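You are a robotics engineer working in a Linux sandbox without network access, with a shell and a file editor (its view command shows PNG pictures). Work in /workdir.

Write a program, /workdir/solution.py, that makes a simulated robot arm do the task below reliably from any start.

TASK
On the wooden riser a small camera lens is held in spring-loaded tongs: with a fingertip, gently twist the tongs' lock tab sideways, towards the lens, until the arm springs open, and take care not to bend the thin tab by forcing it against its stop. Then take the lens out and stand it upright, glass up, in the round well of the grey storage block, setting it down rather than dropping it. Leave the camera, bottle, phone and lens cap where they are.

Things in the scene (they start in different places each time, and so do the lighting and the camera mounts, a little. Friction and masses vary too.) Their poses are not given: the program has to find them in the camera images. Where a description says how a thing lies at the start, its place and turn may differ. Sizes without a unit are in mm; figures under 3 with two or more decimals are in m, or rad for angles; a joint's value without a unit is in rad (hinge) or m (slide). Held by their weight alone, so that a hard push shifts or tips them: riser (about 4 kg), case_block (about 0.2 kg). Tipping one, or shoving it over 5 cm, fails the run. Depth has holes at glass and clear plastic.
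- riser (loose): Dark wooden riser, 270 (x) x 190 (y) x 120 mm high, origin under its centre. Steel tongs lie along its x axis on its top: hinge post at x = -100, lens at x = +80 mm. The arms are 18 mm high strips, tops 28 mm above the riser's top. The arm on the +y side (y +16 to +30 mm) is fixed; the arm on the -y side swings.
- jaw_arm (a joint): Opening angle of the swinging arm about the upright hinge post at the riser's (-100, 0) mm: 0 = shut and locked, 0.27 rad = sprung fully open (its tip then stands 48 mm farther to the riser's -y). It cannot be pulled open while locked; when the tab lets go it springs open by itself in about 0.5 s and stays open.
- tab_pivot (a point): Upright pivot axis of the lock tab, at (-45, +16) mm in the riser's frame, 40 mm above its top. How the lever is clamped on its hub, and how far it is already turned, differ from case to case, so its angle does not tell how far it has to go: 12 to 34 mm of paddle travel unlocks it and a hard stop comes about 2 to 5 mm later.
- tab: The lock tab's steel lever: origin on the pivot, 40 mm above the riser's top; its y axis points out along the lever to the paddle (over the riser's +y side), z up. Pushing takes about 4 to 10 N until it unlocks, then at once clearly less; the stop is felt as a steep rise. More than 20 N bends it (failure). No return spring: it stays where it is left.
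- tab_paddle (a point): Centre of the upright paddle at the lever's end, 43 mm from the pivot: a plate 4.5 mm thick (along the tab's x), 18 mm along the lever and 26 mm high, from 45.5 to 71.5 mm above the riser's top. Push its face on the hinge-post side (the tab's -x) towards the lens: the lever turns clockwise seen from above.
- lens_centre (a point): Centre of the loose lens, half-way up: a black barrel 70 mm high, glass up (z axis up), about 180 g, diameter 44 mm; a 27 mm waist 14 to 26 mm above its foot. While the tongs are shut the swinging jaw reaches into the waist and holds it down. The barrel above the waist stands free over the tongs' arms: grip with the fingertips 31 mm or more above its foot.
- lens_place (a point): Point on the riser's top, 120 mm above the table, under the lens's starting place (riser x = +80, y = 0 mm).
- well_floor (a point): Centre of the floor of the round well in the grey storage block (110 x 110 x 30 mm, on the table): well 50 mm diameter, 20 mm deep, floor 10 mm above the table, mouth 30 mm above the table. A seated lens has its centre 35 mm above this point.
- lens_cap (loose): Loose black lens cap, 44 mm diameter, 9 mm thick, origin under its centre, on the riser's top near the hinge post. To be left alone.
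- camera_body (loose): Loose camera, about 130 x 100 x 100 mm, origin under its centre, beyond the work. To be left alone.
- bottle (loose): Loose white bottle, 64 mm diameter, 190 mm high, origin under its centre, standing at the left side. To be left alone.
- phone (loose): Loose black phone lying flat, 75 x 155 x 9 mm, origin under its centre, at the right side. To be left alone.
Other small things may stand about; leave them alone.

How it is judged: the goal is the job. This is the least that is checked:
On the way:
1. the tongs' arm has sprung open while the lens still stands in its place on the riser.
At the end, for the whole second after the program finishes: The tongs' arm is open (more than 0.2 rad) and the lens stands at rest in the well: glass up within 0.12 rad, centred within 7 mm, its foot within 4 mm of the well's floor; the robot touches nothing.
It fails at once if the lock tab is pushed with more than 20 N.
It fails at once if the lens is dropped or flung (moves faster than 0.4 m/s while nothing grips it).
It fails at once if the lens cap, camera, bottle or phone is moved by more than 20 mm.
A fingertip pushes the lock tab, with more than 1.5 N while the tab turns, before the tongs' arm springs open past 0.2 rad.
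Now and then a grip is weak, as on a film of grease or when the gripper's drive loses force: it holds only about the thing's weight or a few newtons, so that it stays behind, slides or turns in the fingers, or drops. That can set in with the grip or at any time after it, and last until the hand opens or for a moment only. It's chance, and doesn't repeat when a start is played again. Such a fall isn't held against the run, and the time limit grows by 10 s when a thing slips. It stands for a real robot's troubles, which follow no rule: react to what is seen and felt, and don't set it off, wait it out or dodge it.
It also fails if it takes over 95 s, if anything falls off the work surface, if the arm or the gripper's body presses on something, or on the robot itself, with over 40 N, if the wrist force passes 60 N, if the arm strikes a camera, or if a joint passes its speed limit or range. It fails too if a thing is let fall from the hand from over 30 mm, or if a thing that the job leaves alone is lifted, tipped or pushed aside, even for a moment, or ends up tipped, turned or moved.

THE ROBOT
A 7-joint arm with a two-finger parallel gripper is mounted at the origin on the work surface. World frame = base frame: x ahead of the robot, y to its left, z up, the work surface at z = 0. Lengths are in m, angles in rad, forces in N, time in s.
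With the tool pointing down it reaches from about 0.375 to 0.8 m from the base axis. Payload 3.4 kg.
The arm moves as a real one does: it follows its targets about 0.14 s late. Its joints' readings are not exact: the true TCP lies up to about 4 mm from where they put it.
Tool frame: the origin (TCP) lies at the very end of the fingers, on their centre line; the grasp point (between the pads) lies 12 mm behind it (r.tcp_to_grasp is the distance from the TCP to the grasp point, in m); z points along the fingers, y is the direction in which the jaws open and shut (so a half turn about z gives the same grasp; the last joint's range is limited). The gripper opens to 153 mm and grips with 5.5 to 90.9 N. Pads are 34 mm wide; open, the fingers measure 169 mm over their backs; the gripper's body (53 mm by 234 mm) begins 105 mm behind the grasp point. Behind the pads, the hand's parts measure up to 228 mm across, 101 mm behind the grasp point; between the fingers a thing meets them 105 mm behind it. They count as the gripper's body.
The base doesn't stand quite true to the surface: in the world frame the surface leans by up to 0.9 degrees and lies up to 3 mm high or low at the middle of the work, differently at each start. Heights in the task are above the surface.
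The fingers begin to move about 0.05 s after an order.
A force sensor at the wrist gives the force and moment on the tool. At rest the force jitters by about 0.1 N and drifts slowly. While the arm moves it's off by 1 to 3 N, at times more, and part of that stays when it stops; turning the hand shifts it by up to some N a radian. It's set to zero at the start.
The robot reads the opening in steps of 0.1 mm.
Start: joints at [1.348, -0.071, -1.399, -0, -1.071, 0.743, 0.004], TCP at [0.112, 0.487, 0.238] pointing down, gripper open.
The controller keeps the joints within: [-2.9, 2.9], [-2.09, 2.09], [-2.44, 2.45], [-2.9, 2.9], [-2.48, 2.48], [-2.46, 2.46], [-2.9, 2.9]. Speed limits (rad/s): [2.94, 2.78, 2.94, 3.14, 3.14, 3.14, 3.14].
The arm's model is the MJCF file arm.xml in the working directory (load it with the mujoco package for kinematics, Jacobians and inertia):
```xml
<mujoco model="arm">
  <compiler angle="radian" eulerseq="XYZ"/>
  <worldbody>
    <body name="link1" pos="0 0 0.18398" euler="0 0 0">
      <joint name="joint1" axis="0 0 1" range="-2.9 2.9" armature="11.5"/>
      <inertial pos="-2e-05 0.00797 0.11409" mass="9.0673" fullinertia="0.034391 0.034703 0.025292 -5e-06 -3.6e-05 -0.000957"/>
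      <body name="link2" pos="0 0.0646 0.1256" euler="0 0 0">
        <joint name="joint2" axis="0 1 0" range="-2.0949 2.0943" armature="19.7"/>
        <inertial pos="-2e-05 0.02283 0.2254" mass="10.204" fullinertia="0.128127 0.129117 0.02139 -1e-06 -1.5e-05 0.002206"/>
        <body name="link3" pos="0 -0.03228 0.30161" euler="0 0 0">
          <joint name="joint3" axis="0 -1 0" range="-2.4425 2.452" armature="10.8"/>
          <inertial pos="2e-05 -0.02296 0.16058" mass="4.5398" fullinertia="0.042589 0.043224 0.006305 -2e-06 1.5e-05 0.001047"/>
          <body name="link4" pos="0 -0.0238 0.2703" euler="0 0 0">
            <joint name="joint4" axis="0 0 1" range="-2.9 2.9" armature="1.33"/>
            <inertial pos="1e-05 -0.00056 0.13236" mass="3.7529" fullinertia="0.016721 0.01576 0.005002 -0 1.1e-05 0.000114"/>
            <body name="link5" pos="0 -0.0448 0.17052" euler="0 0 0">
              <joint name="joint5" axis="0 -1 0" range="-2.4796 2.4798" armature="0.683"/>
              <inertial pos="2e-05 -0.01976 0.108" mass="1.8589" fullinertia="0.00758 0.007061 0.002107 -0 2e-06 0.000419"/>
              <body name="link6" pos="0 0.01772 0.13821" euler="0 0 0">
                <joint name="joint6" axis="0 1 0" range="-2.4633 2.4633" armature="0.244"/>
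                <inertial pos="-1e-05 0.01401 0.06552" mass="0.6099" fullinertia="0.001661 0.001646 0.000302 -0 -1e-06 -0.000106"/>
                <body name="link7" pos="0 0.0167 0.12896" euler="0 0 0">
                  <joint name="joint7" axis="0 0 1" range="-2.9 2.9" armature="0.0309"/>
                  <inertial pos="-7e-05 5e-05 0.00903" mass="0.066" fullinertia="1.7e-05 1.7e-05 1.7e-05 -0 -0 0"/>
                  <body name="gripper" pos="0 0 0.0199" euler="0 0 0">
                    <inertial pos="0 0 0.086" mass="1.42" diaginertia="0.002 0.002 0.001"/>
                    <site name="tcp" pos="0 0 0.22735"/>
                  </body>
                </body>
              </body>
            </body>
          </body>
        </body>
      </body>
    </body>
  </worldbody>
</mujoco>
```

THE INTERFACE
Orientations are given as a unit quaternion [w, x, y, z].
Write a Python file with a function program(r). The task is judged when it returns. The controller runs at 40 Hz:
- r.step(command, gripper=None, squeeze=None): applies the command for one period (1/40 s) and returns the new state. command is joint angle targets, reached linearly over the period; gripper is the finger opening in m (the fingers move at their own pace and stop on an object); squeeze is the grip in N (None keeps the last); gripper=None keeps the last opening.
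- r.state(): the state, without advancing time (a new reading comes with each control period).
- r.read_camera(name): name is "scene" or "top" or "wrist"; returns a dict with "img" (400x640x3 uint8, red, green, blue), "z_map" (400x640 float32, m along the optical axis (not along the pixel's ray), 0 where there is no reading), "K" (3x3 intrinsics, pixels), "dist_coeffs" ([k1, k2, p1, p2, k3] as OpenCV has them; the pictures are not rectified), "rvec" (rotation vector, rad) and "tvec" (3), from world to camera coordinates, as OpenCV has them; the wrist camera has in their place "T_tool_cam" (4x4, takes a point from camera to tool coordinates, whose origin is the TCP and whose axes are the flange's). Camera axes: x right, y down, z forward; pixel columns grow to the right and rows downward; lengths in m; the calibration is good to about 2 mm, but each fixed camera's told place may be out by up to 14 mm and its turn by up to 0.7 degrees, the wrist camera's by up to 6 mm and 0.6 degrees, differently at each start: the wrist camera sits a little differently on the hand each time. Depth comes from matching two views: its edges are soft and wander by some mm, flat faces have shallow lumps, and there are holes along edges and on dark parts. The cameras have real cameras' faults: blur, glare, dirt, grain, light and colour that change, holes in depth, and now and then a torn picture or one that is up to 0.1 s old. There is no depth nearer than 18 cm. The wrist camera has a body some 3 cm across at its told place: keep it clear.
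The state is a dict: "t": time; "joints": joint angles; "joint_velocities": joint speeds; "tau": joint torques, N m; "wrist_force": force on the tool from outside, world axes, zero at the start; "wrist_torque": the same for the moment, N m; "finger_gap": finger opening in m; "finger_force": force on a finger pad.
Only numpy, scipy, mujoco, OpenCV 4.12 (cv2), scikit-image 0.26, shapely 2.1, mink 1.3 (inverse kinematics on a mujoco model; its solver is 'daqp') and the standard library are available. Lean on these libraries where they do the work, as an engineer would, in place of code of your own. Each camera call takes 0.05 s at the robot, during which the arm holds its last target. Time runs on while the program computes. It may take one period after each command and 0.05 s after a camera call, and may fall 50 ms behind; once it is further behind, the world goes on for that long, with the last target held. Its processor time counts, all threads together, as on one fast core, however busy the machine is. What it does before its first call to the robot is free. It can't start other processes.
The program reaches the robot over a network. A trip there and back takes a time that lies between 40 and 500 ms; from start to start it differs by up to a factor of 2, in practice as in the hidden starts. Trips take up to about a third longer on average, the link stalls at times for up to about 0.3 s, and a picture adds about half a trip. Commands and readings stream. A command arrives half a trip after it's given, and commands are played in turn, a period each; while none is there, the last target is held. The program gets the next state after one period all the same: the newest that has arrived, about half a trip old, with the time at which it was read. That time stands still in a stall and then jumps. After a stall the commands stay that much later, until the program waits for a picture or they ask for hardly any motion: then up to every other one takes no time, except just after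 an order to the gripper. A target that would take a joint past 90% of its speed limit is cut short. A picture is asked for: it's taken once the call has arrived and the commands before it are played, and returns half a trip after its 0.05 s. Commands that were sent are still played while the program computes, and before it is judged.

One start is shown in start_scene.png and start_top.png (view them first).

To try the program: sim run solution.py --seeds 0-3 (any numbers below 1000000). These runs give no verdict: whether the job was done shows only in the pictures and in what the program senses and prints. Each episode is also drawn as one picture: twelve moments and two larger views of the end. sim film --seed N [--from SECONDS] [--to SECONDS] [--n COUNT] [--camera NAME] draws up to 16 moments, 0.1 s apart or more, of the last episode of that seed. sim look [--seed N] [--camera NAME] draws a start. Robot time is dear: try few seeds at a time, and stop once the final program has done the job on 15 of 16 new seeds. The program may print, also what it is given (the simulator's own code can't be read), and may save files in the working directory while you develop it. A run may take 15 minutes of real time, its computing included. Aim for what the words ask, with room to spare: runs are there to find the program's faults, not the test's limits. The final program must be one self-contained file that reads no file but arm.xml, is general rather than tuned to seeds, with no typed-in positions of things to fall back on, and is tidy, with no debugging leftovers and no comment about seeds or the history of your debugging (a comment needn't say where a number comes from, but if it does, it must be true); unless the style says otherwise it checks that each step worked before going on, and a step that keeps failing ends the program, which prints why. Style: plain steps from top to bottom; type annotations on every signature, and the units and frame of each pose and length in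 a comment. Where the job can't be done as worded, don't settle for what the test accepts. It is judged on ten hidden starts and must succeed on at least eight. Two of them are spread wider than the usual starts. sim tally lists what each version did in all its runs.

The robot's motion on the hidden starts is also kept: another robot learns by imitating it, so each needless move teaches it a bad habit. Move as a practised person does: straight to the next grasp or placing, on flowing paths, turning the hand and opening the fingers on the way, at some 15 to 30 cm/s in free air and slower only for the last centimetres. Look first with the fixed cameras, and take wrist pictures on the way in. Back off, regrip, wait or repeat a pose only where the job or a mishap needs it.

View /workdir/start_scene.png

View /workdir/start_top.png

```bash
cd /workdir; ls -la; sim --help; sim run --help; sim look --help; sim film --help; nproc; python -V
```

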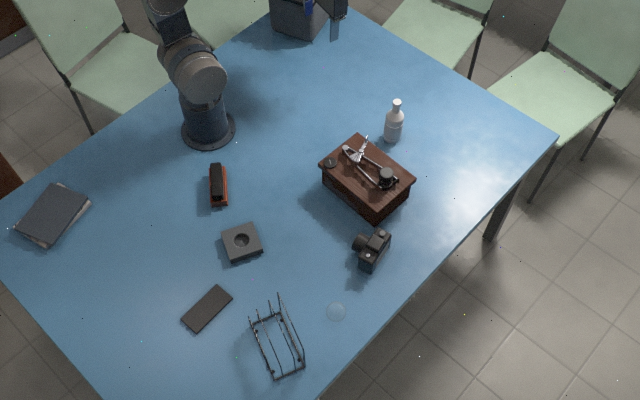

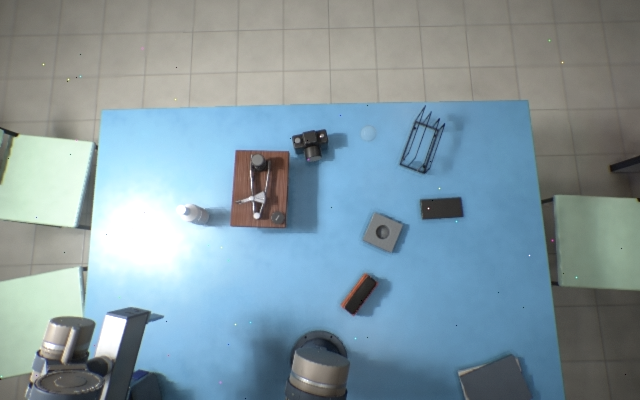

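```text
total 660
drwxr-xr-x  3 agent agent   4096 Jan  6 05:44 .
drwxr-xr-x 23 root  root    4096 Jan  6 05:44 ..
-rw-r--r--  1 agent agent   2423 Jan  1  1970 arm.xml
drwxr-xr-x  2 agent agent   4096 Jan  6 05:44 pics
-rw-r--r--  1 agent agent 370896 Jan  1  1970 start_scene.png
-rw-r--r--  1 agent agent 285226 Jan  1  1970 start_top.png
usage: sim [-h] {run,look,film,tally} ...

positional arguments:
  {run,look,film,tally}

options:
  -h, --help            show this help message and exit
usage: sim run [-h] [--seeds SEEDS] [--film] program

positional arguments:
  program

options:
  -h, --help     show this help message and exit
  --seeds SEEDS
  --film
usage: sim look [-h] [--seed SEED] [--camera CAMERA]

options:
  -h, --help       show this help message and exit
  --seed SEED
  --camera CAMERA
usage: sim film [-h] [--seed SEED] [--from START] [--to STOP] [--n N]
                [--camera CAMERA]

options:
  -h, --help       show this help message and exit
  --seed SEED
  --from START
  --to STOP
  --n N
  --camera CAMERA
4
Python 3.13.15
```

```bash
cd /workdir; for s in 1 2 3 4 5 6; do sim look --seed $s --camera top; done; sim look --seed 1 --camera wrist; ls pics; sim tally
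```

```text
picture: /workdir/pics/look_1.png
picture: /workdir/pics/look_2.png
picture: /workdir/pics/look_3.png
picture: /workdir/pics/look_4.png
picture: /workdir/pics/look_5.png
picture: /workdir/pics/look_6.png
picture: /workdir/pics/look_7.png
look_1.png
look_2.png
look_3.png
look_4.png
look_5.png
look_6.png
look_7.png
no runs yet
```

```bash
cd /workdir; python -c "
import cv2,numpy as np
I=[cv2.imread(f'pics/look_{i}.png') for i in range(1,8)]
print([i.shape for i in I])
I=[cv2.resize(i,(640,400)) for i in I]+[np.zeros((400,640,3),np.uint8)]
cv2.imwrite('m.png',np.vstack([np.hstack(I[i:i+2]) for i in (0,2,4,6)]))"
```

View /workdir/m.png

```text
[(400, 640, 3), (400, 640, 3), (400, 640, 3), (400, 640, 3), (400, 640, 3), (400, 640, 3), (400, 640, 3)]
```

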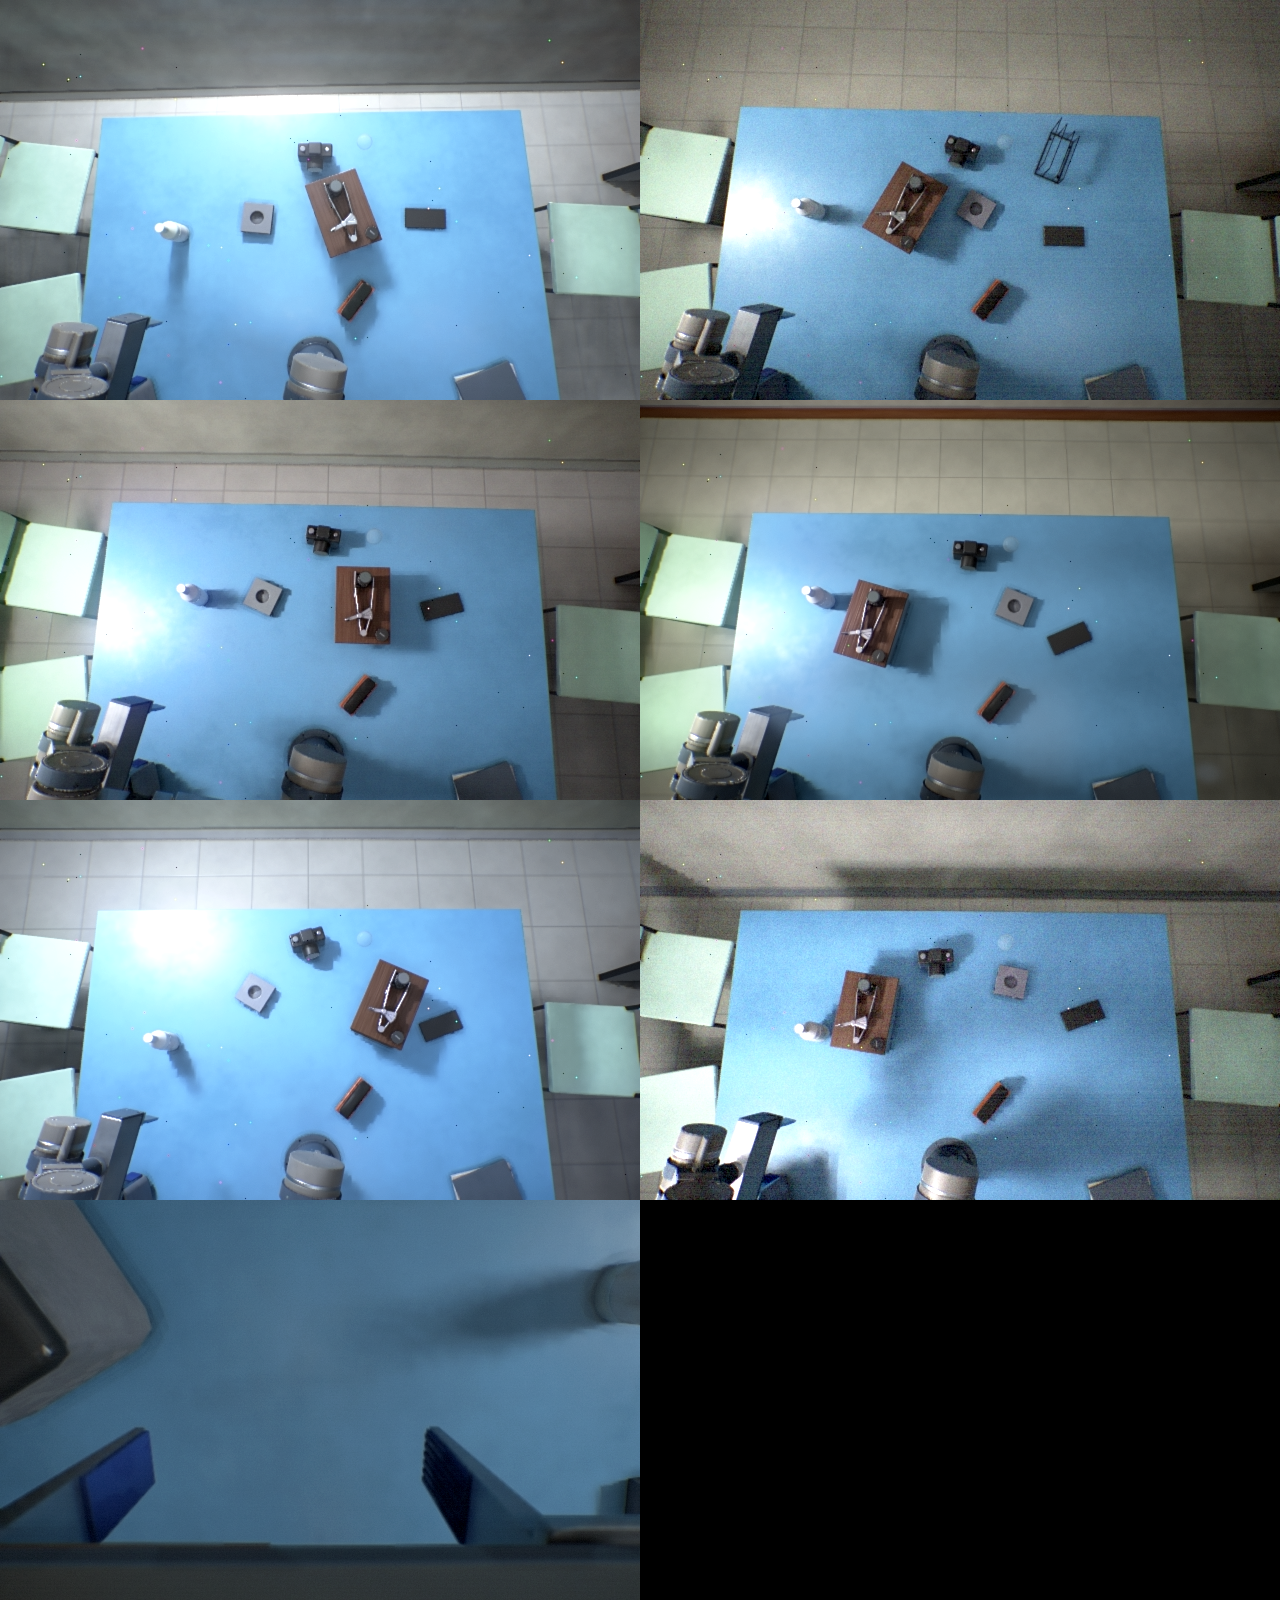

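```bash
cd /workdir; mkdir -p data; cat > probe0.py <<'E'
import pickle, time, numpy as np
def program(r):
    d={'s0':r.state()}
    for n in ('top','scene','wrist'):
        d[n]=r.read_camera(n); print(n, r.state()['t'])
    d['s']=r.state()
    print(d['s'], r.tcp_to_grasp, [a for a in dir(r) if a[0]!='_'])
    print({k:v for k,v in d['wrist'].items() if k not in('img','z_map')})
    pickle.dump(d,open(f'data/start_{time.time():.3f}.pkl','wb'))
E
time sim run probe0.py --seeds 0-7; ls data pics
```

```text
seed 0: ran (1.93 s)
  peaks (forces smoothed over 0.04 s; joint_speed as a share of its limit): {'wrist_N': 0.03, 'joint_speed': 0.0}
  printed:
    top 0.15
    scene 0.3833
    wrist 0.5917
    {'t': 0.5917, 'joints': array([ 1.34766638e+00, -7.04528911e-02, -1.39859321e+00,  5.99455677e-05,
           -1.07124770e+00,  7.42781153e-01,  3.69107660e-03]), 'joint_velocities': array([-8.31012444e-04, -1.12501677e-04,  6.99324135e-05,  2.48792731e-05,
           -7.96638672e-05,  6.31499494e-05,  8.23188937e-04]), 'tau': array([-4.37260240e-02, -3.76818073e+01,  4.32632267e+01, -2.01491202e+00,
            3.15589243e+00,  8.15438850e-02, -1.26548377e-02]), 'wrist_force': array([-0.14066841,  0.20328979, -0.08851829]), 'wrist_torque': array([ 0.00343372, -0.00306597, -0.00064258]), 'finger_force': 0.0, 'finger_gap': 0.152877} 0.0115 ['PlanningError', 'read_camera', 'state', 'step', 'tcp_to_grasp']
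    {'K': array([[392.58,   0.  , 317.41],
           [  0.  , 391.55, 202.84],
           [  0.  ,   0.  ,   1.  ]]), 'dist_coeffs': array([-5.113e-02,  5.475e-02, -3.000e-05,  4.200e-04, -1.768e-02]), 'T_tool_cam': array([[ 1.40661044e-03,  9.68836265e-01,  2.47698026e-01,
            -7.98960226e-02],
           [-9.99998991e-01,  1.41171902e-03,  1.56983227e-04,
            -1.38044757e-02],
           [-1.97588973e-04, -2.47697997e-01,  9.68837274e-01,
            -2.06566628e-01],
           [ 0.00000000e+00,  0.00000000e+00,  0.00000000e+00,
             1.00000000e+00]])}
seed 1: ran (1.94 s)
  peaks (forces smoothed over 0.04 s; joint_speed as a share of its limit): {'wrist_N': 0.03, 'joint_speed': 0.0}
  printed:
    top 0.1583
    scene 0.3333
    wrist 0.5917
    {'t': 0.5917, 'joints': array([ 1.34768998e+00, -7.04738172e-02, -1.39956474e+00,  9.30494304e-05,
           -1.07122490e+00,  7.42789707e-01,  3.72061106e-03]), 'joint_velocities': array([ 2.91441573e-06,  3.15741946e-04, -7.11590535e-04,  3.76444828e-04,
           -5.93227652e-05,  3.62367468e-04,  1.73116197e-04]), 'tau': array([-4.96971465e-01, -3.69983714e+01,  4.12020367e+01, -2.12503154e+00,
            3.21147633e+00,  2.91397340e-02, -5.89998186e-03]), 'wrist_force': array([-0.12755811, -0.04826241,  0.03731347]), 'wrist_torque': array([-0.00065569,  0.00340294,  0.00246988]), 'finger_force': 0.0, 'finger_gap': 0.152877} 0.0115 ['PlanningError', 'read_camera', 'state', 'step', 'tcp_to_grasp']
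    {'K': array([[392.58,   0.  , 317.41],
           [  0.  , 391.55, 202.84],
           [  0.  ,   0.  ,   1.  ]]), 'dist_coeffs': array([-5.113e-02,  5.475e-02, -3.000e-05,  4.200e-04, -1.768e-02]), 'T_tool_cam': array([[ 1.40661044e-03,  9.68836265e-01,  2.47698026e-01,
            -7.98965146e-02],
           [-9.99998991e-01,  1.41171902e-03,  1.56983227e-04,
            -1.37997524e-02],
           [-1.97588973e-04, -2.47697997e-01,  9.68837274e-01,
            -2.06562478e-01],
           [ 0.00000000e+00,  0.00000000e+00,  0.00000000e+00,
             1.00000000e+00]])}
seed 2: ran (2.14 s)
  peaks (forces smoothed over 0.04 s; joint_speed as a share of its limit): {'wrist_N': 0.03, 'joint_speed': 0.0}
  printed:
    top 0.2583
    scene 0.5083
    wrist 0.7667
    {'t': 0.7667, 'joints': array([ 1.34769064e+00, -7.04794835e-02, -1.39856901e+00,  5.73719711e-05,
           -1.07120607e+00,  7.42799147e-01,  3.71277799e-03]), 'joint_velocities': array([-1.18267169e-04, -4.62975435e-04, -1.21626956e-04, -2.56062920e-04,
           -1.62606787e-04, -6.36915572e-04, -4.28305877e-06]), 'tau': array([ 9.12188028e-02, -3.78718681e+01,  4.32545474e+01, -2.02962698e+00,
            3.17994643e+00,  3.12288747e-02,  2.71686157e-03]), 'wrist_force': array([-0.09519651, -0.17590358, -0.17591421]), 'wrist_torque': array([ 0.00508911, -0.00443252, -0.00070123]), 'finger_force': 0.0, 'finger_gap': 0.152877} 0.0115 ['PlanningError', 'read_camera', 'state', 'step', 'tcp_to_grasp']
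    {'K': array([[392.58,   0.  , 317.41],
           [  0.  , 391.55, 202.84],
           [  0.  ,   0.  ,   1.  ]]), 'dist_coeffs': array([-5.113e-02,  5.475e-02, -3.000e-05,  4.200e-04, -1.768e-02]), 'T_tool_cam': array([[ 1.40661044e-03,  9.68836265e-01,  2.47698026e-01,
            -7.98988198e-02],
           [-9.99998991e-01,  1.41171902e-03,  1.56983227e-04,
            -1.37993831e-02],
           [-1.97588973e-04, -2.47697997e-01,  9.68837274e-01,
            -2.06560164e-01],
           [ 0.00000000e+00,  0.00000000e+00,  0.00000000e+00,
             1.00000000e+00]])}
seed 3: ran (1.87 s)
  peaks (forces smoothed over 0.04 s; joint_speed as a share of its limit): {'wrist_N': 0.02, 'joint_speed': 0.0}
  printed:
    top 0.1417
    scene 0.3083
    wrist 0.525
    {'t': 0.525, 'joints': array([ 1.34768851e+00, -7.04653689e-02, -1.39951875e+00,  3.97311618e-05,
           -1.07124639e+00,  7.42794161e-01,  3.72436872e-03]), 'joint_velocities': array([ 0.00048269,  0.00012342, -0.00042512,  0.0009982 , -0.00017858,
            0.00058273,  0.00084377]), 'tau': array([ 5.89563063e-01, -3.76598627e+01,  4.12042605e+01, -1.32516896e+00,
            3.15613720e+00,  5.01902714e-02,  5.78389562e-03]), 'wrist_force': array([-0.10322987, -0.10971983,  0.05975519]), 'wrist_torque': array([ 0.00069807, -0.00640529,  0.00224853]), 'finger_force': 0.0, 'finger_gap': 0.152877} 0.0115 ['PlanningError', 'read_camera', 'state', 'step', 'tcp_to_grasp']
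    {'K': array([[392.58,   0.  , 317.41],
           [  0.  , 391.55, 202.84],
           [  0.  ,   0.  ,   1.  ]]), 'dist_coeffs': array([-5.113e-02,  5.475e-02, -3.000e-05,  4.200e-04, -1.768e-02]), 'T_tool_cam': array([[ 1.40661044e-03,  9.68836265e-01,  2.47698026e-01,
            -7.98982858e-02],
           [-9.99998991e-01,  1.41171902e-03,  1.56983227e-04,
            -1.38033767e-02],
           [-1.97588973e-04, -2.47697997e-01,  9.68837274e-01,
            -2.06563761e-01],
           [ 0.00000000e+00,  0.00000000e+00,  0.00000000e+00,
             1.00000000e+00]])}
seed 4: ran (2.01 s)
  peaks (forces smoothed over 0.04 s; joint_speed as a share of its limit): {'wrist_N': 0.04, 'joint_speed': 0.0}
  printed:
    top 0.1833
    scene 0.45
    wrist 0.6583
    {'t': 0.6583, 'joints': array([ 1.34767274e+00, -7.05130058e-02, -1.39951916e+00,  7.65810690e-05,
           -1.07118337e+00,  7.42770481e-01,  3.69192248e-03]), 'joint_velocities': array([-4.42154458e-05, -2.78577565e-04,  1.47130959e-04,  6.49408916e-04,
           -7.24781441e-04, -6.43330037e-04,  2.68901359e-04]), 'tau': array([-3.80037396e-01, -3.69110898e+01,  4.11980878e+01, -2.08699470e+00,
            3.28325358e+00,  5.23654178e-02,  2.39632092e-02]), 'wrist_force': array([-0.07719022, -0.12654196, -0.21256875]), 'wrist_torque': array([0.00344124, 0.00088078, 0.00106575]), 'finger_force': 0.0, 'finger_gap': 0.152877} 0.0115 ['PlanningError', 'read_camera', 'state', 'step', 'tcp_to_grasp']
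    {'K': array([[392.58,   0.  , 317.41],
           [  0.  , 391.55, 202.84],
           [  0.  ,   0.  ,   1.  ]]), 'dist_coeffs': array([-5.113e-02,  5.475e-02, -3.000e-05,  4.200e-04, -1.768e-02]), 'T_tool_cam': array([[ 1.40661044e-03,  9.68836265e-01,  2.47698026e-01,
            -7.98952132e-02],
           [-9.99998991e-01,  1.41171902e-03,  1.56983227e-04,
            -1.37976431e-02],
           [-1.97588973e-04, -2.47697997e-01,  9.68837274e-01,
            -2.06561980e-01],
           [ 0.00000000e+00,  0.00000000e+00,  0.00000000e+00,
             1.00000000e+00]])}
seed 5: ran (2.18 s)
  peaks (forces smoothed over 0.04 s; joint_speed as a share of its limit): {'wrist_N': 0.04, 'joint_speed': 0.0}
  printed:
    top 0.1167
    scene 0.5417
    wrist 0.8083
    {'t': 0.8083, 'joints': array([ 1.34767635e+00, -7.04558393e-02, -1.39856261e+00,  9.65939391e-05,
           -1.07126532e+00,  7.42750616e-01,  3.69138204e-03]), 'joint_velocities': array([-2.23763862e-04,  1.51549898e-04, -7.63988257e-04, -3.07428965e-04,
           -5.48917113e-04,  6.32583671e-04,  4.99943002e-06]), 'tau': array([-1.34060302e-02, -3.79655562e+01,  4.32616488e+01, -2.02434604e+00,
            3.15384175e+00,  8.58129014e-02, -3.14178072e-02]), 'wrist_force': array([-0.18925115,  0.1622374 , -0.13467643]), 'wrist_torque': array([-0.00094708, -0.00297982,  0.00250439]), 'finger_force': 0.0, 'finger_gap': 0.152877} 0.0115 ['PlanningError', 'read_camera', 'state', 'step', 'tcp_to_grasp']
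    {'K': array([[392.58,   0.  , 317.41],
           [  0.  , 391.55, 202.84],
           [  0.  ,   0.  ,   1.  ]]), 'dist_coeffs': array([-5.113e-02,  5.475e-02, -3.000e-05,  4.200e-04, -1.768e-02]), 'T_tool_cam': array([[ 1.40661044e-03,  9.68836265e-01,  2.47698026e-01,
            -7.98989296e-02],
           [-9.99998991e-01,  1.41171902e-03,  1.56983227e-04,
            -1.38026747e-02],
           [-1.97588973e-04, -2.47697997e-01,  9.68837274e-01,
            -2.06562643e-01],
           [ 0.00000000e+00,  0.00000000e+00,  0.00000000e+00,
             1.00000000e+00]])}
seed 6: ran (2.0 s)
  peaks (forces smoothed over 0.04 s; joint_speed as a share of its limit): {'wrist_N': 0.03, 'joint_speed': 0.0}
  printed:
    top 0.1667
    scene 0.4167
    wrist 0.6417
    {'t': 0.6417, 'joints': array([ 1.34766930e+00, -7.04981353e-02, -1.39865492e+00,  9.32706166e-05,
           -1.07125374e+00,  7.42817084e-01,  3.71817273e-03]), 'joint_velocities': array([-0.00053997, -0.00022463,  0.00066852, -0.00069911,  0.00096828,
           -0.00018361,  0.00024786]), 'tau': array([-4.01031486e-01, -3.72227477e+01,  4.32123091e+01, -2.14685098e+00,
            3.22288715e+00,  2.07979371e-02,  9.54419341e-03]), 'wrist_force': array([-0.10657856,  0.16072852, -0.14849331]), 'wrist_torque': array([ 0.00899883,  0.00227589, -0.00915829]), 'finger_force': 0.0, 'finger_gap': 0.152877} 0.0115 ['PlanningError', 'read_camera', 'state', 'step', 'tcp_to_grasp']
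    {'K': array([[392.58,   0.  , 317.41],
           [  0.  , 391.55, 202.84],
           [  0.  ,   0.  ,   1.  ]]), 'dist_coeffs': array([-5.113e-02,  5.475e-02, -3.000e-05,  4.200e-04, -1.768e-02]), 'T_tool_cam': array([[ 1.40661044e-03,  9.68836265e-01,  2.47698026e-01,
            -7.98972065e-02],
           [-9.99998991e-01,  1.41171902e-03,  1.56983227e-04,
            -1.38007302e-02],
           [-1.97588973e-04, -2.47697997e-01,  9.68837274e-01,
            -2.06562633e-01],
           [ 0.00000000e+00,  0.00000000e+00,  0.00000000e+00,
             1.00000000e+00]])}
seed 7: ran (1.82 s)
  peaks (forces smoothed over 0.04 s; joint_speed as a share of its limit): {'wrist_N': 0.03, 'joint_speed': 0.0}
  printed:
    top 0.1417
    scene 0.3083
    wrist 0.4833
    {'t': 0.4833, 'joints': array([ 1.34766180e+00, -7.05003967e-02, -1.39860765e+00,  6.01034830e-05,
           -1.07122244e+00,  7.42714171e-01,  3.68190701e-03]), 'joint_velocities': array([-8.90412447e-04,  3.06822402e-04,  3.69102800e-04, -3.44974529e-05,
            1.73708141e-04,  4.07532343e-05, -2.14453800e-04]), 'tau': array([ 2.35932680e-01, -3.80085357e+01,  4.32509463e+01, -1.89142579e+00,
            3.10816576e+00,  1.12973790e-01,  3.08680775e-02]), 'wrist_force': array([-0.02802201, -0.06343051,  0.12849809]), 'wrist_torque': array([-0.00120557, -0.00087167, -0.00400128]), 'finger_force': 0.0, 'finger_gap': 0.152877} 0.0115 ['PlanningError', 'read_camera', 'state', 'step', 'tcp_to_grasp']
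    {'K': array([[392.58,   0.  , 317.41],
           [  0.  , 391.55, 202.84],
           [  0.  ,   0.  ,   1.  ]]), 'dist_coeffs': array([-5.113e-02,  5.475e-02, -3.000e-05,  4.200e-04, -1.768e-02]), 'T_tool_cam': array([[ 1.40661044e-03,  9.68836265e-01,  2.47698026e-01,
            -7.98973903e-02],
           [-9.99998991e-01,  1.41171902e-03,  1.56983227e-04,
            -1.37941419e-02],
           [-1.97588973e-04, -2.47697997e-01,  9.68837274e-01,
            -2.06557358e-01],
           [ 0.00000000e+00,  0.00000000e+00,  0.00000000e+00,
             1.00000000e+00]])}
8 run
data:
start_1799214353.957.pkl
start_1799214353.982.pkl
start_1799214354.059.pkl
start_1799214356.168.pkl
start_1799214360.577.pkl
start_1799214360.643.pkl
start_1799214360.882.pkl
start_1799214364.501.pkl

pics:
look_1.png
look_2.png
look_3.png
look_4.png
look_5.png
look_6.png
look_7.png

real	0m17.336s
user	0m0.035s
sys	0m0.012s
```

```bash
cd /workdir; cat > v0.py <<'E'
import pickle,glob,cv2,numpy as np
def cloud(c):
    v,u=np.mgrid[:400,:640]
    n=cv2.undistortPoints(np.stack([u,v],-1).reshape(-1,1,2).astype(np.float32),c['K'],c['dist_coeffs']).reshape(400,640,2)
    z=c['z_map']; P=np.dstack([n*z[...,None],z])
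    R=cv2.Rodrigues(c['rvec'])[0]
    return (P-c['tvec'])@R, -R.T@c['tvec']
rows=[]
for f in sorted(glob.glob('data/start*'))[:4]:
    d=pickle.load(open(f,'rb')); row=[]
    for n in('top','scene'):
        c=d[n];P,o=cloud(c);print(n,o,c['K'][0,0],c['dist_coeffs'])
        h=cv2.applyColorMap(np.clip((P[...,2]+.03)/.23*255,0,255).astype(np.uint8),cv2.COLORMAP_TURBO);h[c['z_map']==0]=0
        row+=[c['img'][80:330,140:500,::-1],h[80:330,140:500]]
    rows.append(np.hstack(row))
cv2.imwrite('m.png',cv2.resize(np.vstack(rows),None,fx=1.35,fy=1.35,interpolation=cv2.INTER_NEAREST))
import mujoco
m=mujoco.MjModel.from_xml_path('arm.xml');D=mujoco.MjData(m);D.qpos[:]=d['s']['joints'];mujoco.mj_forward(m,D);print(D.site_xpos,D.site_xmat.reshape(3,3))
E
python v0.py
```

View /workdir/m.png

```text
top [ 0.32977427 -0.03081636  1.34794699] 360.225 [-5.334e-02  6.130e-02  9.000e-05  2.300e-04 -2.032e-02]
scene [ 1.23667944 -0.7364974   1.75277189] 605.5 [0.0188 0.     0.     0.     0.    ]
top [ 0.33421453 -0.02277261  1.35328679] 360.225 [-5.334e-02  6.130e-02  9.000e-05  2.300e-04 -2.032e-02]
scene [ 1.25631689 -0.73344571  1.74002328] 605.5 [0.0188 0.     0.     0.     0.    ]
top [ 0.33601073 -0.02070997  1.34284883] 360.225 [-5.334e-02  6.130e-02  9.000e-05  2.300e-04 -2.032e-02]
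scene [ 1.27177009 -0.74557128  1.71389523] 605.5 [0.0188 0.     0.     0.     0.    ]
top [ 0.34708854 -0.04649297  1.32801361] 360.225 [-5.334e-02  6.130e-02  9.000e-05  2.300e-04 -2.032e-02]
scene [ 1.24464796 -0.7426643   1.76478202] 605.5 [0.0188 0.     0.     0.     0.    ]
[[0.11239933 0.48707782 0.23829416]] [[-2.24867014e-01 -9.74389446e-01 -1.84312637e-04]
 [-9.74389292e-01  2.24867083e-01 -5.49352559e-04]
 [ 5.76729181e-04  5.60609901e-05 -9.99999832e-01]]
```

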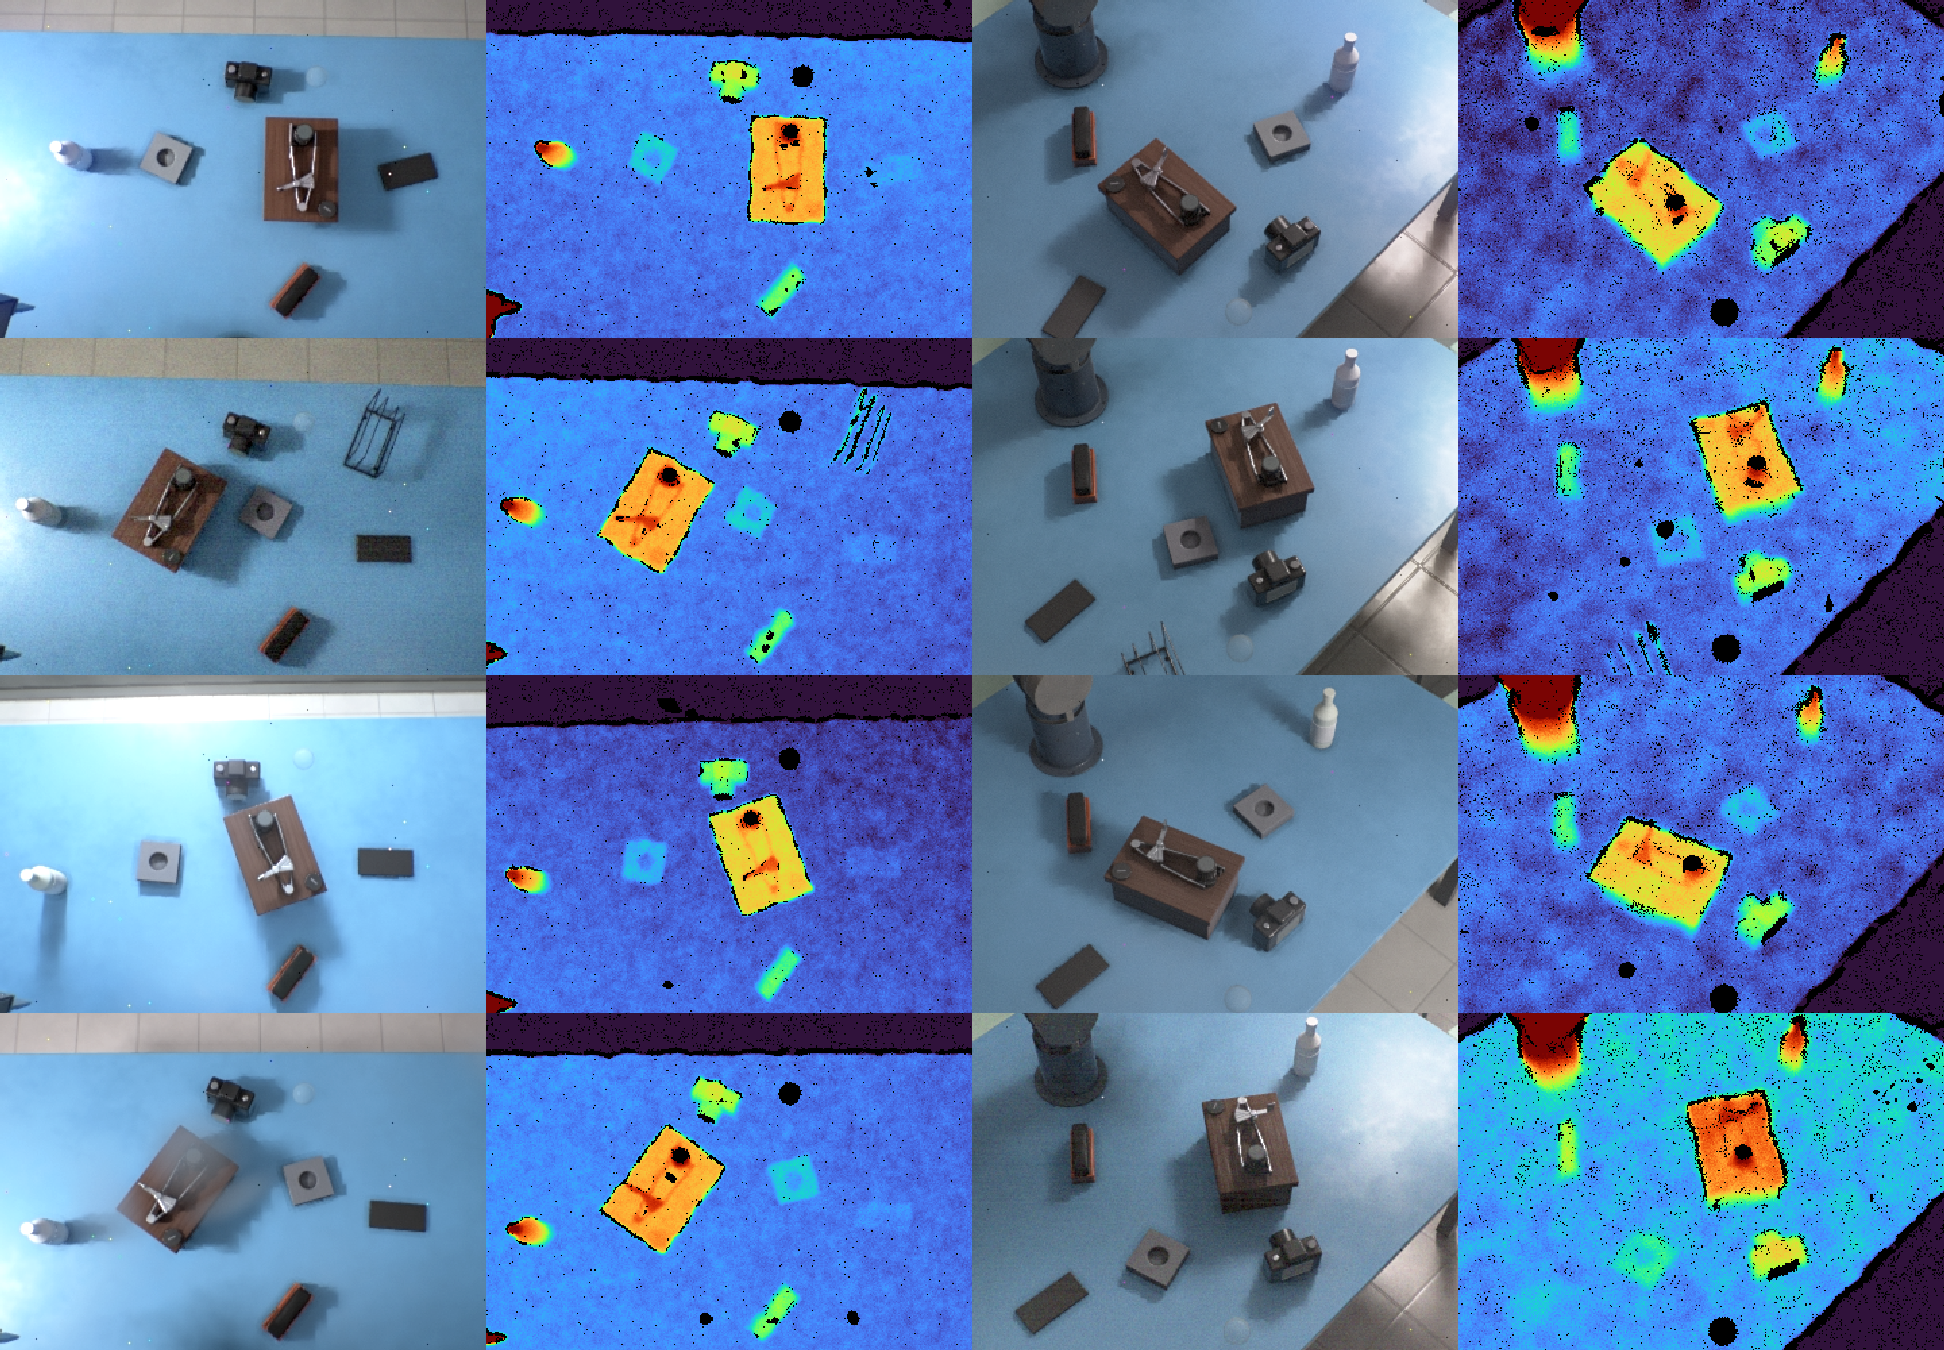

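```bash
cd /workdir; cat > lib.py <<'E'
import cv2, mink, mujoco, numpy as np
from scipy.spatial.transform import Rotation
DT=1/40
MODEL=mujoco.MjModel.from_xml_path('arm.xml')
def rot2(a): return np.array([[np.cos(a),-np.sin(a)],[np.sin(a),np.cos(a)]])
def down(yaw):
    c,s=np.cos(yaw),np.sin(yaw)   # tool y = -(c,s)
    return np.array([[s,-c,0],[-c,-s,0],[0,0,-1.]])
DATA=mujoco.MjData(MODEL)
def fk(q):
    DATA.qpos[:]=q; mujoco.mj_kinematics(MODEL,DATA); T=np.eye(4); T[:3,:3]=DATA.site_xmat[0].reshape(3,3);T[:3,3]=DATA.site_xpos[0]; return T
class Arm:
    def __init__(s,r):
        s.r=r; s.st=r.state(); s.cfg=mink.Configuration(MODEL); s.cfg.update(s.st['joints'])
        s.task=mink.FrameTask('tcp','site',1.,.5); s.post=mink.PostureTask(MODEL,cost=[0,0,0,.02,0,0,0]); s.post.set_target(np.zeros(7))
        T=fk(s.st['joints']); s.pose=np.r_[T[:3,3],np.arctan2(-T[1,1],-T[0,1])]; s.log=[]
    def step(s,pose,g=None,sq=None):
        s.task.set_target(mink.SE3.from_rotation_and_translation(mink.SO3.from_matrix(down(pose[3])),pose[:3]))
        for _ in range(2): s.cfg.integrate_inplace(mink.solve_ik(s.cfg,[s.task,s.post],DT,'daqp',damping=1e-6),DT)
        s.pose=np.array(pose); s.st=s.r.step(s.cfg.q,g,sq); s.log.append((s.pose,s.st)); return s.st
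    def move(s,pose,v=.25,g=None,sq=None):
        a=s.pose.copy(); d=np.array(pose)-a; n=int(max(.4,1.5*np.linalg.norm(d[:3])/v,abs(d[3]))/DT)
        for i in range(1,n+1):
            u=i/n; s.step(a+d*u*u*(3-2*u),g,sq)
    def hold(s,t,g=None,sq=None):
        for _ in range(int(t/DT)): s.step(s.pose,g,sq)
def rays(c):
    v,u=np.mgrid[:400,:640]
    n=cv2.undistortPoints(np.stack([u,v],-1).reshape(-1,1,2).astype(np.float32),c['K'],c['dist_coeffs']).reshape(400,640,2)
    return np.dstack([n,np.ones((400,640))])
def campose(c):
    T=np.eye(4);R=cv2.Rodrigues(c['rvec'])[0];T[:3,:3]=R.T;T[:3,3]=-R.T@c['tvec'];return T
def cloud(c,T): return (rays(c)*c['z_map'][...,None])@T[:3,:3].T+T[:3,3]
def plane(P):
    P=P[::7];z0=np.median(P[:,2]);A=np.c_[P[:,:2],np.ones(len(P))];co=np.array([0,0,z0])
    for tol in(.03,.015,.008,.008):
        k=abs(P[:,2]-A@co)<tol;co=np.linalg.lstsq(A[k],P[k,2],rcond=None)[0]
    return co
CELL=.005;X0=np.array([.15,-.7]);SH=(180,280)
def hmap(c):
    P=cloud(c,campose(c))[c['z_map']>0];ij=np.round((P[:,:2]-X0)/CELL).astype(int)
    k=(ij>=0).all(1)&(ij<SH).all(1)&(P[:,2]>-.08);P=P[k];ij=ij[k];co=plane(P)
    H=np.full(SH,-1.,np.float32);np.maximum.at(H,tuple(ij.T),(P[:,2]-P[:,:2]@co[:2]-co[2]).astype(np.float32));H[H<-.5]=np.nan
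    return H,co
def match(img,kern,angles,n):
    g=np.stack(np.mgrid[-n:n+1,-n:n+1],-1)*CELL;best=(-1e9,)
    for a in angles:
        S=cv2.filter2D(img,-1,kern(g@rot2(a)).astype(np.float32),borderType=cv2.BORDER_CONSTANT);i=np.unravel_index(S.argmax(),SH)
        if S[i]>best[0]:best=(S[i],X0+CELL*np.array(i),a)
    return best
def coarse(c):
    H,co=hmap(c)
    def rk(p):
        d=np.maximum(abs(p[...,0])-.135,abs(p[...,1])-.095);return ((d<0)*1.-((d>0)&(d<.025)))/(.27*.19/CELL**2)
    ri=match((abs(H-.135)<.03).astype(np.float32),rk,np.radians(np.arange(-90,90,3)),40)
    def bk(p):
        d=abs(p).max(-1)-.055;rr=np.hypot(p[...,0],p[...,1]);return (((d<0)&(rr>.025))*1.-((d>0)&(d<.02))-2.*(rr<.02))/((.11**2-np.pi*.025**2)/CELL**2)
    bl=match((abs(H-.03)<.011).astype(np.float32),bk,np.radians(np.arange(0,90,10)),21)
    return ri,bl,H,co
E
cat > t.py <<'E'
from lib import *
import glob,pickle,time
for f in sorted(glob.glob('data/start*')):
    d=pickle.load(open(f,'rb'))
    for n in('top','scene'):
        t=time.process_time();ri,bl,H,co=coarse(d[n]);print(n,ri,bl,co.round(3),round(time.process_time()-t,2))
E
python t.py
cat > probe1.py <<'E'
import sys;sys.path.insert(0,'/workdir')
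from lib import *
import pickle,time
def program(r):
    A=Arm(r);d={'top':r.read_camera('top'),'w':[]}
    ri,bl,H,co=coarse(d['top']);d['ri']=ri;d['bl']=bl
    def pic():
        A.hold(.3);c=r.read_camera('wrist');c['st']=r.state();c['cmd']=A.pose;d['w'].append(c)
    def P(x,y,z,a=0): return np.r_[ri[1]+rot2(ri[2])@[x,y],z,ri[2]+a]
    pic()
    A.move(P(-.03,.03,.30),g=.153);pic()
    A.move(P(-.045,.05,.25),g=.06);A.hold(.5);pic()
    A.move(P(-.045,.059,.215),g=.04);pic()
    A.move(P(.08,0,.23),g=.08);pic()
    A.move(np.r_[bl[1],.23,ri[2]]);pic()
    d['log']=A.log
    pickle.dump(d,open(f'data/p1_{time.time():.3f}.pkl','wb'))
E
sim run probe1.py --seeds 0-2
```

```text
top (np.float32(0.8552632), array([ 0.535, -0.165]), np.float64(-0.05235987755982989)) (np.float32(0.828688), array([0.575, 0.2  ]), np.float64(1.0471975511965976)) [ 0.012 -0.004 -0.001] 0.38
scene (np.float32(0.79532164), array([ 0.54, -0.16]), np.float64(0.05235987755982989)) (np.float32(0.5499923), array([0.58 , 0.205]), np.float64(1.2217304763960306)) [ 0.015  0.001 -0.015] 0.36
top (np.float32(0.8576998), array([0.55, 0.16]), np.float64(-0.47123889803846897)) (np.float32(0.806491), array([ 0.565, -0.095]), np.float64(1.0471975511965976)) [0.007 0.013 0.002] 0.31
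scene (np.float32(0.7280702), array([0.54 , 0.175]), np.float64(-0.5235987755982988)) (np.float32(0.6042517), array([ 0.55 , -0.075]), np.float64(1.0471975511965976)) [0.003 0.022 0.   ] 0.3
top (np.float32(0.881579), array([ 0.52 , -0.085]), np.float64(0.3141592653589793)) (np.float32(0.83362067), array([0.52, 0.23]), np.float64(1.3962634015954636)) [-0.017  0.01   0.002] 0.33
scene (np.float32(0.8045809), array([ 0.535, -0.105]), np.float64(0.3141592653589793)) (np.float32(0.5450597), array([0.535, 0.205]), np.float64(1.3962634015954636)) [-0.009  0.004  0.002] 0.29
top (np.float32(0.881579), array([0.545, 0.13 ]), np.float64(-0.6283185307179586)) (np.float32(0.843486), array([ 0.575, -0.21 ]), np.float64(0.17453292519943295)) [-0.004  0.01   0.01 ] 0.31
scene (np.float32(0.7504873), array([0.53, 0.14]), np.float64(-0.6283185307179586)) (np.float32(0.57958835), array([ 0.56 , -0.205]), np.float64(0.17453292519943295)) [-0.008  0.016  0.027] 0.32
top (np.float32(0.88840157), array([0.53, 0.29]), np.float64(-0.15707963267948966)) (np.float32(0.843486), array([ 0.665, -0.23 ]), np.float64(1.3962634015954636)) [-0.009 -0.006  0.003] 0.31
scene (np.float32(0.6803119), array([0.535, 0.285]), np.float64(-0.15707963267948966)) (np.float32(0.6634437), array([ 0.675, -0.22 ]), np.float64(1.3962634015954636)) [-0.011  0.005  0.011] 0.3
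top (np.float32(0.85672516), array([0.485, 0.295]), np.float64(-0.2617993877991494)) (np.float32(0.81389), array([ 0.56 , -0.215]), np.float64(1.2217304763960306)) [-0.012 -0.002 -0.002] 0.32
scene (np.float32(0.6812866), array([0.475, 0.295]), np.float64(-0.2617993877991494)) (np.float32(0.67824167), array([ 0.555, -0.215]), np.float64(1.2217304763960306)) [-0.012 -0.003  0.015] 0.31
top (np.float32(0.86159843), array([ 0.545, -0.275]), np.float64(-0.4188790204786391)) (np.float32(0.8385533), array([0.61, 0.21]), np.float64(1.0471975511965976)) [-0.001  0.013 -0.008] 0.31
scene (np.float32(0.79044837), array([ 0.545, -0.285]), np.float64(-0.47123889803846897)) (np.float32(0.599319), array([0.605, 0.195]), np.float64(0.8726646259971648)) [-0.006  0.008  0.001] 0.32
top (np.float32(0.85867447), array([ 0.545, -0.245]), np.float64(-0.5235987755982988)) (np.float32(0.84841865), array([0.405, 0.29 ]), np.float64(0.3490658503988659)) [ 0.015  0.011 -0.007] 0.31
scene (np.float32(0.78557503), array([ 0.535, -0.23 ]), np.float64(-0.5235987755982988)) (np.float32(0.466137), array([0.405, 0.295]), np.float64(0.3490658503988659)) [0.001 0.015 0.009] 0.31
seed 0: ran (11.66 s, 0.15 s of it while the program computed)
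  peaks (forces smoothed over 0.04 s; joint_speed as a share of its limit): {'wrist_N': 2.15, 'joint_speed': 0.18}
seed 1: ran (12.58 s, 0.15 s of it while the program computed)
  peaks (forces smoothed over 0.04 s; joint_speed as a share of its limit): {'wrist_N': 1.81, 'joint_speed': 0.28}
seed 2: ran (11.75 s, 0.17 s of it while the program computed)
  peaks (forces smoothed over 0.04 s; joint_speed as a share of its limit): {'wrist_N': 2.01, 'joint_speed': 0.18}
seed 0 drawn, picture: /workdir/pics/film_11_0.png
seed 1 drawn, picture: /workdir/pics/film_11_1.png
seed 2 drawn, picture: /workdir/pics/film_11_2.png
3 run
```

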